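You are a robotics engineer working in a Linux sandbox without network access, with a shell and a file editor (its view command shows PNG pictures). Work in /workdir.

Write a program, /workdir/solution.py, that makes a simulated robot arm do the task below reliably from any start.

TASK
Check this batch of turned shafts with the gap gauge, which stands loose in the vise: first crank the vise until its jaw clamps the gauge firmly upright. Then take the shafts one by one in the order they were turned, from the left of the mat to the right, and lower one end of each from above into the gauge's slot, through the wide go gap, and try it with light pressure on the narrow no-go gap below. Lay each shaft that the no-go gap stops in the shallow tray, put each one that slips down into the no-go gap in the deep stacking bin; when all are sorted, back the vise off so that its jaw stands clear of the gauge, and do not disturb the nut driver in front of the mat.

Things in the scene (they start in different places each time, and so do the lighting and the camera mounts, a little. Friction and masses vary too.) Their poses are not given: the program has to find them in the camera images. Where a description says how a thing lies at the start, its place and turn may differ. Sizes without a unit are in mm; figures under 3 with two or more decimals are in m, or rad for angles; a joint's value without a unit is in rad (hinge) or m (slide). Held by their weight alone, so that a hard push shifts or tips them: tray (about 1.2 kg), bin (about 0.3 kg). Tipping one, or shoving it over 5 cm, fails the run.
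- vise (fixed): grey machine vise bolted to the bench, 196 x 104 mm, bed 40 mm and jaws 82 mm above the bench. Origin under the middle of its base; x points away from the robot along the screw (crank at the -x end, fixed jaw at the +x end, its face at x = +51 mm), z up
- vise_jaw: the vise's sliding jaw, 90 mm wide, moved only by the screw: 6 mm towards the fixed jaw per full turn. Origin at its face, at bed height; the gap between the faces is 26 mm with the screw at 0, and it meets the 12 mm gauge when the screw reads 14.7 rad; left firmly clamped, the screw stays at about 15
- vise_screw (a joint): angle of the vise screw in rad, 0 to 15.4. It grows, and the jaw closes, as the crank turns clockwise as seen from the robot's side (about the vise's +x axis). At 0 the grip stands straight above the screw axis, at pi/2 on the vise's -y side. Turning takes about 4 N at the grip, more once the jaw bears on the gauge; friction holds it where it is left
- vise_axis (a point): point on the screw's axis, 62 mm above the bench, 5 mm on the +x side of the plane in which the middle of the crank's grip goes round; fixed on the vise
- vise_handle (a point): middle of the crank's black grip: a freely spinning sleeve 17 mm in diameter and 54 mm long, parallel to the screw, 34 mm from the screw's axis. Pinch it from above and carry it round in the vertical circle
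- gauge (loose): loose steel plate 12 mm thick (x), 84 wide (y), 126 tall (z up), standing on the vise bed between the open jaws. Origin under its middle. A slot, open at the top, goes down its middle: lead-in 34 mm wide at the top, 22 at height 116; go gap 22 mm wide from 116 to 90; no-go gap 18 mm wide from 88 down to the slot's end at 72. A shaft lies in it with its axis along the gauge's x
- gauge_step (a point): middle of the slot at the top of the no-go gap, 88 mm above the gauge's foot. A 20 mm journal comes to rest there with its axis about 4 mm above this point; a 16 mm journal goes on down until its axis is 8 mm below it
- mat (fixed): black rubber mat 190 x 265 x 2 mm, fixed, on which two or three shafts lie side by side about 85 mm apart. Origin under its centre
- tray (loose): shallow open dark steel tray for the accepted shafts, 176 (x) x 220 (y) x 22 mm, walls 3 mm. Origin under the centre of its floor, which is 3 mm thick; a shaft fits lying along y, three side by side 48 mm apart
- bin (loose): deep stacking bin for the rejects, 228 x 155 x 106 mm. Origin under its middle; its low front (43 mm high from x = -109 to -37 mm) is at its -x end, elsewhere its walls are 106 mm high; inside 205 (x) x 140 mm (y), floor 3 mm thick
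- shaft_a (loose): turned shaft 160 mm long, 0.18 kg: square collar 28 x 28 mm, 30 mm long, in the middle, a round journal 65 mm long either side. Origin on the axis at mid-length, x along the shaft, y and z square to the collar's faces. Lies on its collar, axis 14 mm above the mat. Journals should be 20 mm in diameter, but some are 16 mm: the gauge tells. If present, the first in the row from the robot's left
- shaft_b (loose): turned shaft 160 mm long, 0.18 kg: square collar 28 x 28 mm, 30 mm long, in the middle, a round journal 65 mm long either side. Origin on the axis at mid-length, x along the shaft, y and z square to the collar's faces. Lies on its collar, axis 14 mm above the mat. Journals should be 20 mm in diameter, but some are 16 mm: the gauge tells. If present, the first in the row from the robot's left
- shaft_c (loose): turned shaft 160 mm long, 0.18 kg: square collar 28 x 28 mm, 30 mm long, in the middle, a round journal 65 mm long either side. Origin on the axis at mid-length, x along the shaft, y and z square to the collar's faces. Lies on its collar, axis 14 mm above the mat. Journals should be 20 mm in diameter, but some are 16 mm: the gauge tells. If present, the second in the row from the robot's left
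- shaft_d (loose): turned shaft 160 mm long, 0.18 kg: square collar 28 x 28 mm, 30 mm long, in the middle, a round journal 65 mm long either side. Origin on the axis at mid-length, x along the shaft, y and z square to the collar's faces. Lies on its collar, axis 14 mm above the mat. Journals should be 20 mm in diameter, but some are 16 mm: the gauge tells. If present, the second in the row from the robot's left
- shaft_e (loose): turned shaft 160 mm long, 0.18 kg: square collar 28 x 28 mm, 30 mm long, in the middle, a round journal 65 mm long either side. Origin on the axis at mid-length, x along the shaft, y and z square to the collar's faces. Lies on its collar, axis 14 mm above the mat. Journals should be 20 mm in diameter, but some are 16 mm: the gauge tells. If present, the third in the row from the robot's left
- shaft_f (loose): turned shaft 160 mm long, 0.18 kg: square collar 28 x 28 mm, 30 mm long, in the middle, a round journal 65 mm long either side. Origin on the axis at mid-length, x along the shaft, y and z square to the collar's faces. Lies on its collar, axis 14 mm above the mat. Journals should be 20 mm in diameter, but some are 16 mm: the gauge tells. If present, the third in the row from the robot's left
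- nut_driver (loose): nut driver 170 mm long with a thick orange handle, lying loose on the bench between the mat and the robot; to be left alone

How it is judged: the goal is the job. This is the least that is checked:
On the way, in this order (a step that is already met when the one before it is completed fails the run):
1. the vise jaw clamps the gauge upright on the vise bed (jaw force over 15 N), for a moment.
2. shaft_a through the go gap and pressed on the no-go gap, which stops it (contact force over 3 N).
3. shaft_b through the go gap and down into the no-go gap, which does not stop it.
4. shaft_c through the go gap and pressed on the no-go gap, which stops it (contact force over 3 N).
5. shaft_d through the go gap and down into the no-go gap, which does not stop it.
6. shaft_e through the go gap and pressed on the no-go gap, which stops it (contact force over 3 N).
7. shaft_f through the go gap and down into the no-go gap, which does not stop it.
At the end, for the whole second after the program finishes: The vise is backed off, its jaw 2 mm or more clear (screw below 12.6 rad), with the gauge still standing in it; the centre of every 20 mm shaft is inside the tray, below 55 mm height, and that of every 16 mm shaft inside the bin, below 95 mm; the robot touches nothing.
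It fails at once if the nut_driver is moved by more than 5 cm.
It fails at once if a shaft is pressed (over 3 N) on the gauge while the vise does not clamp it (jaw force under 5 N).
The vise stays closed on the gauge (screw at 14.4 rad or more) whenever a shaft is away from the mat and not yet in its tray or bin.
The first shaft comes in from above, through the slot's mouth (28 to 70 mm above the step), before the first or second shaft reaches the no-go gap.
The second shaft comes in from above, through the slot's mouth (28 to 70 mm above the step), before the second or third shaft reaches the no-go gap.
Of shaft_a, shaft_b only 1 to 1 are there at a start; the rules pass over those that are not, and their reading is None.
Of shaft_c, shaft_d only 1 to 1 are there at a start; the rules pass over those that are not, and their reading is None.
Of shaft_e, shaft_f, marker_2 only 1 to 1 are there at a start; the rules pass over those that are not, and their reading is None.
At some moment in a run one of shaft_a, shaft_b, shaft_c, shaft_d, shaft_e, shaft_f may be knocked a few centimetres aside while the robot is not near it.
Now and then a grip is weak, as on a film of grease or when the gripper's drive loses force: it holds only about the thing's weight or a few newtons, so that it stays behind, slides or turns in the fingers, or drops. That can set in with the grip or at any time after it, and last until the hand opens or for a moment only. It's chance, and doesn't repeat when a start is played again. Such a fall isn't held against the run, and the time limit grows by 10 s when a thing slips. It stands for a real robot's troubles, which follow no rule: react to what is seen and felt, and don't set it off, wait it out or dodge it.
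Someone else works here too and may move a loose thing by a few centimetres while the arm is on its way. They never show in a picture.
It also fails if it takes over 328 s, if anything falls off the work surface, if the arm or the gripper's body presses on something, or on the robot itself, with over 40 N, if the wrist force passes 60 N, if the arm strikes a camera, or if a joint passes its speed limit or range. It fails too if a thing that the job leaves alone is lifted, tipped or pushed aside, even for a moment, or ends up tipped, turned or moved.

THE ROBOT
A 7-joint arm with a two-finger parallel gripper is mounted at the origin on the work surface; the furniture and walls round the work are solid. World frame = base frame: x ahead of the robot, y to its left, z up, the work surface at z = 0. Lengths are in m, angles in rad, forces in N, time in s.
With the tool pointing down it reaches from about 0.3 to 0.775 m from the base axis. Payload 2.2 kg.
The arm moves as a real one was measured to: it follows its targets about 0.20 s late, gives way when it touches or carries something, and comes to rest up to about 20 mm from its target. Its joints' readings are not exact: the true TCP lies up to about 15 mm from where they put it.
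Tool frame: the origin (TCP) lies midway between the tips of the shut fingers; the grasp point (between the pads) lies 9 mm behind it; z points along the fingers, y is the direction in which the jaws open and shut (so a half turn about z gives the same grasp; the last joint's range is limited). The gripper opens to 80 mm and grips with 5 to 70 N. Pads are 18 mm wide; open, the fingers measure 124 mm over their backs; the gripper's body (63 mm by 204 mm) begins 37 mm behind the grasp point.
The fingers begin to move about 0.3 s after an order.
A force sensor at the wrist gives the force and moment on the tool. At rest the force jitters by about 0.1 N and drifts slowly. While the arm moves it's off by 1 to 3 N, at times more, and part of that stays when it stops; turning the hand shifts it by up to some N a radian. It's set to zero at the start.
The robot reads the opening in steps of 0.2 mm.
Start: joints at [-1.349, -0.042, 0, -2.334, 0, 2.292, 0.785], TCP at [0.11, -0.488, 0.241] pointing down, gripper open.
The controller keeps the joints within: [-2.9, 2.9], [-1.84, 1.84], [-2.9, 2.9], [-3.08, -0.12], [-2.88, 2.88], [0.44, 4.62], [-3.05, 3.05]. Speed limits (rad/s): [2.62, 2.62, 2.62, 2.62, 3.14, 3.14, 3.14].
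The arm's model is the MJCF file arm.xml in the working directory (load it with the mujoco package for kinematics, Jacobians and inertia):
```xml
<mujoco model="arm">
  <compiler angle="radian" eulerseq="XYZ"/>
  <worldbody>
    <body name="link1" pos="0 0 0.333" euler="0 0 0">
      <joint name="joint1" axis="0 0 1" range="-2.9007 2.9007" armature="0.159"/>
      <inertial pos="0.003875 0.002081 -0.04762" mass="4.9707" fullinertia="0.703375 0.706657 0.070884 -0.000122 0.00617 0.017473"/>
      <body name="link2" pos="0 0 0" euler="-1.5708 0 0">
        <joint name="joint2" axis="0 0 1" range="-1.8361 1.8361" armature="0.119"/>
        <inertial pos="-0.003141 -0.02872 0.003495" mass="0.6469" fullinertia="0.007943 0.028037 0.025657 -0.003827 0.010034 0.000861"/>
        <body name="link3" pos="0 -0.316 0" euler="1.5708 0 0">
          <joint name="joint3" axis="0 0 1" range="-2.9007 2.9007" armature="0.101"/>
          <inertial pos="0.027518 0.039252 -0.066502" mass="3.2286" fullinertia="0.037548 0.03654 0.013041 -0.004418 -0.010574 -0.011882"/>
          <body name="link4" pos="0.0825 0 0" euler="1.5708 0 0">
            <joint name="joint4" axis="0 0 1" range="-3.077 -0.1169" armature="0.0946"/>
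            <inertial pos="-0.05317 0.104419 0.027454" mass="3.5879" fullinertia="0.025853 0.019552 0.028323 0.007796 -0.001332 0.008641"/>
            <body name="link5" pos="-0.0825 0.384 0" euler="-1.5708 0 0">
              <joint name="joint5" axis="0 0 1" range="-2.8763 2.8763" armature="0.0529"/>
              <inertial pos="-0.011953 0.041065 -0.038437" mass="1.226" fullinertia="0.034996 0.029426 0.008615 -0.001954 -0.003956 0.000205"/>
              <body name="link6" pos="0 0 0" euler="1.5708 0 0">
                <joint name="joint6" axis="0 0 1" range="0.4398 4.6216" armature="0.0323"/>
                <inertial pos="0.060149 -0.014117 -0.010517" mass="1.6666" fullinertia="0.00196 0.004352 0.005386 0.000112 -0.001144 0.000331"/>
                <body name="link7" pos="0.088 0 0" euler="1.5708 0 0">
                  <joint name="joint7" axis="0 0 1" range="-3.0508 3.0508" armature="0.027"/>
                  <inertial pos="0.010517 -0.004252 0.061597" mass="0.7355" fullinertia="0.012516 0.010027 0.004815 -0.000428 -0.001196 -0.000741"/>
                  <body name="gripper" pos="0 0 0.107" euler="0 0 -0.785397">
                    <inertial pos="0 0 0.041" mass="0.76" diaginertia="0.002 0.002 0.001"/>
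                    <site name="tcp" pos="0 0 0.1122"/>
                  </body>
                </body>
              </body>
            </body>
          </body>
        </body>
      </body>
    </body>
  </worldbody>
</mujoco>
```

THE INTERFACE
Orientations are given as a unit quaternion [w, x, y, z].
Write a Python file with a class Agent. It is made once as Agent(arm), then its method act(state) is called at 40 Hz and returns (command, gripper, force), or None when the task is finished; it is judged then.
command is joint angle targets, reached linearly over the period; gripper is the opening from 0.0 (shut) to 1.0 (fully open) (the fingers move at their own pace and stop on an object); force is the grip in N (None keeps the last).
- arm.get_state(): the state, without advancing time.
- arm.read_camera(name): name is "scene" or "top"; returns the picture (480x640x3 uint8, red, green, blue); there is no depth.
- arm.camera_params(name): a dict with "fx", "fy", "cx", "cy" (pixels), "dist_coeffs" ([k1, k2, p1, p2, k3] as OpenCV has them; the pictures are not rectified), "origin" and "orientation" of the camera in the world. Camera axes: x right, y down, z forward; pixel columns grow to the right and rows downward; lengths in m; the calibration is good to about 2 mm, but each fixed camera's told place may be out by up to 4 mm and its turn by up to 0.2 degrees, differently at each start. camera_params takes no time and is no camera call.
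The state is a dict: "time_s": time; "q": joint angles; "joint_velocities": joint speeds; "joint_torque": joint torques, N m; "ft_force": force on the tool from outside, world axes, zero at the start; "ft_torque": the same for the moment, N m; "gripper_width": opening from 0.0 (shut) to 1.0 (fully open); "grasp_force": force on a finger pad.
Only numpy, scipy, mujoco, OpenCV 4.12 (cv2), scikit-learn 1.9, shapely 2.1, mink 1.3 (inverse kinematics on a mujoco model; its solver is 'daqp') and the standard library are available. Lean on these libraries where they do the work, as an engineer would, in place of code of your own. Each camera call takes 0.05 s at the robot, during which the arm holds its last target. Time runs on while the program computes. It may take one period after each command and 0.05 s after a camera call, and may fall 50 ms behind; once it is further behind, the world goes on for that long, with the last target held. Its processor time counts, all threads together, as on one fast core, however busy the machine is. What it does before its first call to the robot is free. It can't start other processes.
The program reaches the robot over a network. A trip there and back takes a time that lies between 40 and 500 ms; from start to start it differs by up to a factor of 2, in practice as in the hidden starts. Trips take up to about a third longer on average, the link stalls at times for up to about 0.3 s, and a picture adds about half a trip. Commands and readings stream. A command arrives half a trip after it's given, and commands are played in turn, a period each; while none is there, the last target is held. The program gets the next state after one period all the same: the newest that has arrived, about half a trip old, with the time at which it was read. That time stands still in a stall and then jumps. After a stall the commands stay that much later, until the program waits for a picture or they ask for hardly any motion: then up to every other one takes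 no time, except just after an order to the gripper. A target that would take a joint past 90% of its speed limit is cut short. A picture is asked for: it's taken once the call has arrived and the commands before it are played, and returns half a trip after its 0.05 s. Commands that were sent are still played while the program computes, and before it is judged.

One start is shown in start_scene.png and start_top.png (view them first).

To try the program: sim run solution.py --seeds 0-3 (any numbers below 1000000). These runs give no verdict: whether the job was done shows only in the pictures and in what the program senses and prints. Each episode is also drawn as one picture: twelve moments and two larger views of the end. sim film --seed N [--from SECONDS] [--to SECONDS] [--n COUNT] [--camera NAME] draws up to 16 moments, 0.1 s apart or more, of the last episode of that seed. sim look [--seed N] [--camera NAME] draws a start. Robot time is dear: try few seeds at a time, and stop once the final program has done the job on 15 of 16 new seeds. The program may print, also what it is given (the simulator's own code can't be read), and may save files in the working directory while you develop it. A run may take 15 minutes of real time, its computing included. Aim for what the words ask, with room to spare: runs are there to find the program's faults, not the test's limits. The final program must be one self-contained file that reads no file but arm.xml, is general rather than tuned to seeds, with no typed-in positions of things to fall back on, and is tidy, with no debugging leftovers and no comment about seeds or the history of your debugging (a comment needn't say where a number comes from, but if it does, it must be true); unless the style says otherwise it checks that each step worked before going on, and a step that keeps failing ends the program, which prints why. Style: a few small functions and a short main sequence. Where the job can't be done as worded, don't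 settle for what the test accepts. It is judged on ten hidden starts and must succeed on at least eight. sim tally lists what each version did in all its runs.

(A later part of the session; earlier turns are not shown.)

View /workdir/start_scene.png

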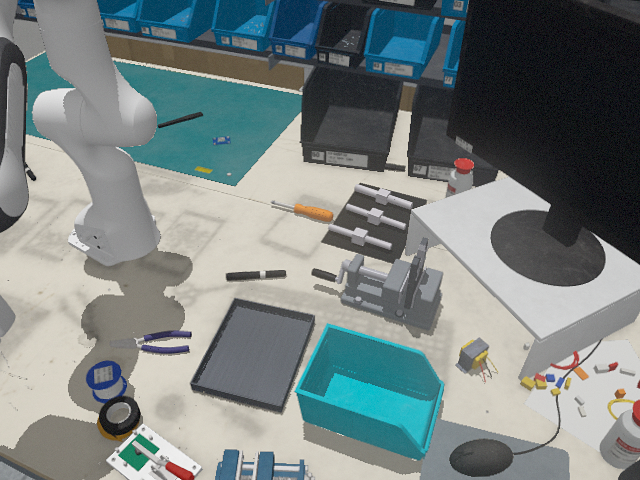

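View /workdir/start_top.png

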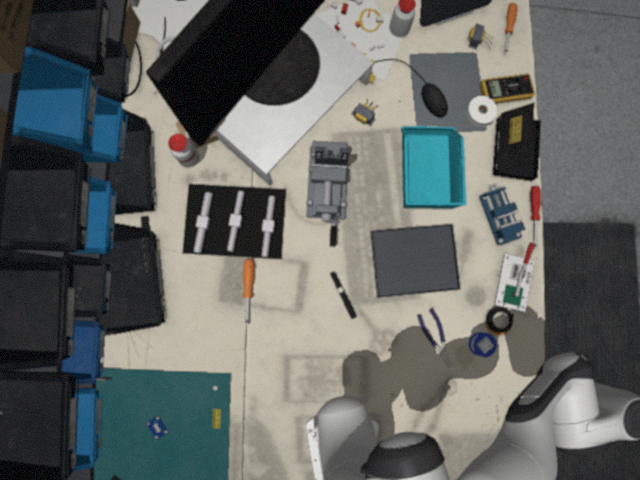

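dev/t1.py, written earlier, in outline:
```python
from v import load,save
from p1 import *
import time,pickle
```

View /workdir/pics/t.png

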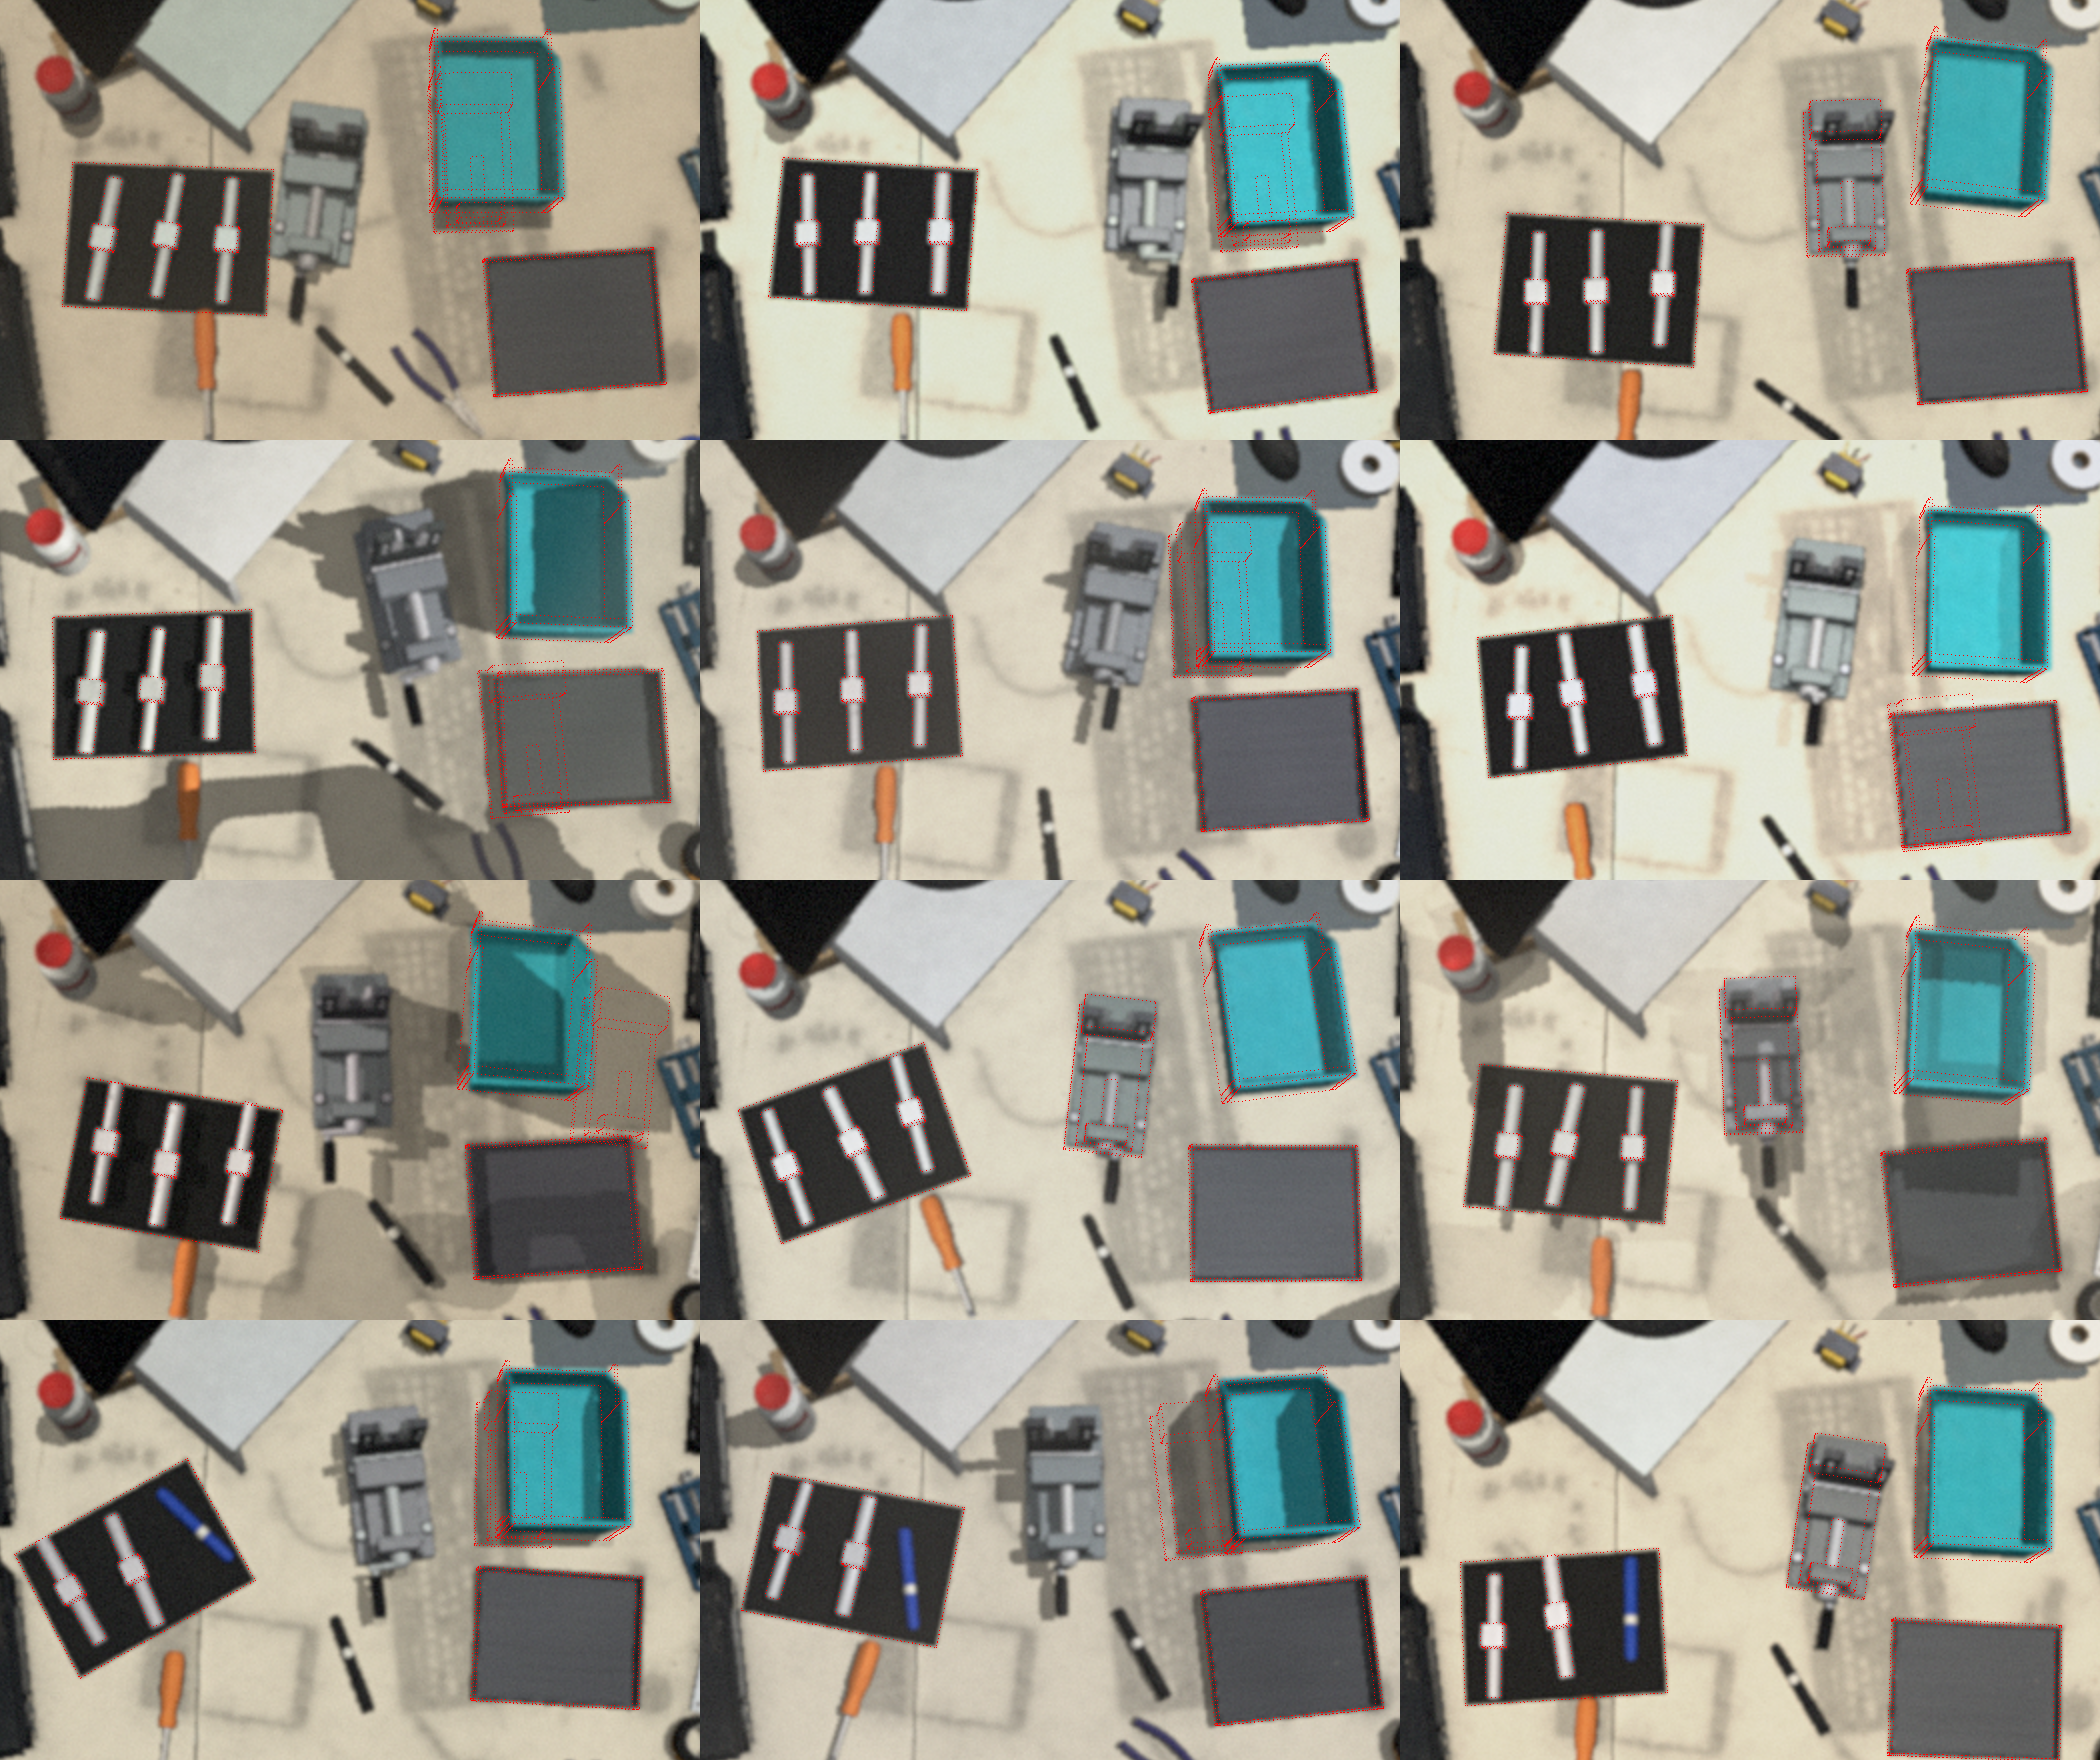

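```bash
cd /workdir/dev; cat > t2.py <<'E'
from t1 import *
F=pickle.load(open('../data/fit.pkl','rb'))
out=[]
for i in (0,22):
    d=load(i); row=[]
    for k,c in enumerate(('top','scene')):
        v=View(np.mean(d[c],0),d[c+'_p']); p=F[i]['bin'][0]
        im=cv2.resize(np.mean(d[c],0).astype(np.uint8),None,fx=6,fy=6,interpolation=cv2.INTER_CUBIC); draw(im,v,BIN,p,6)
        u,w=(v.project(p[:3]+[0,0,.05])*6).astype(int); im=np.pad(im,((0,500),(0,0),(0,0)))
        row.append(im[w-450:w+450,u-500:u+500])
    out.append(np.hstack(row))
save('t',np.vstack(out))
E
python t2.py
```

View /workdir/pics/t.png

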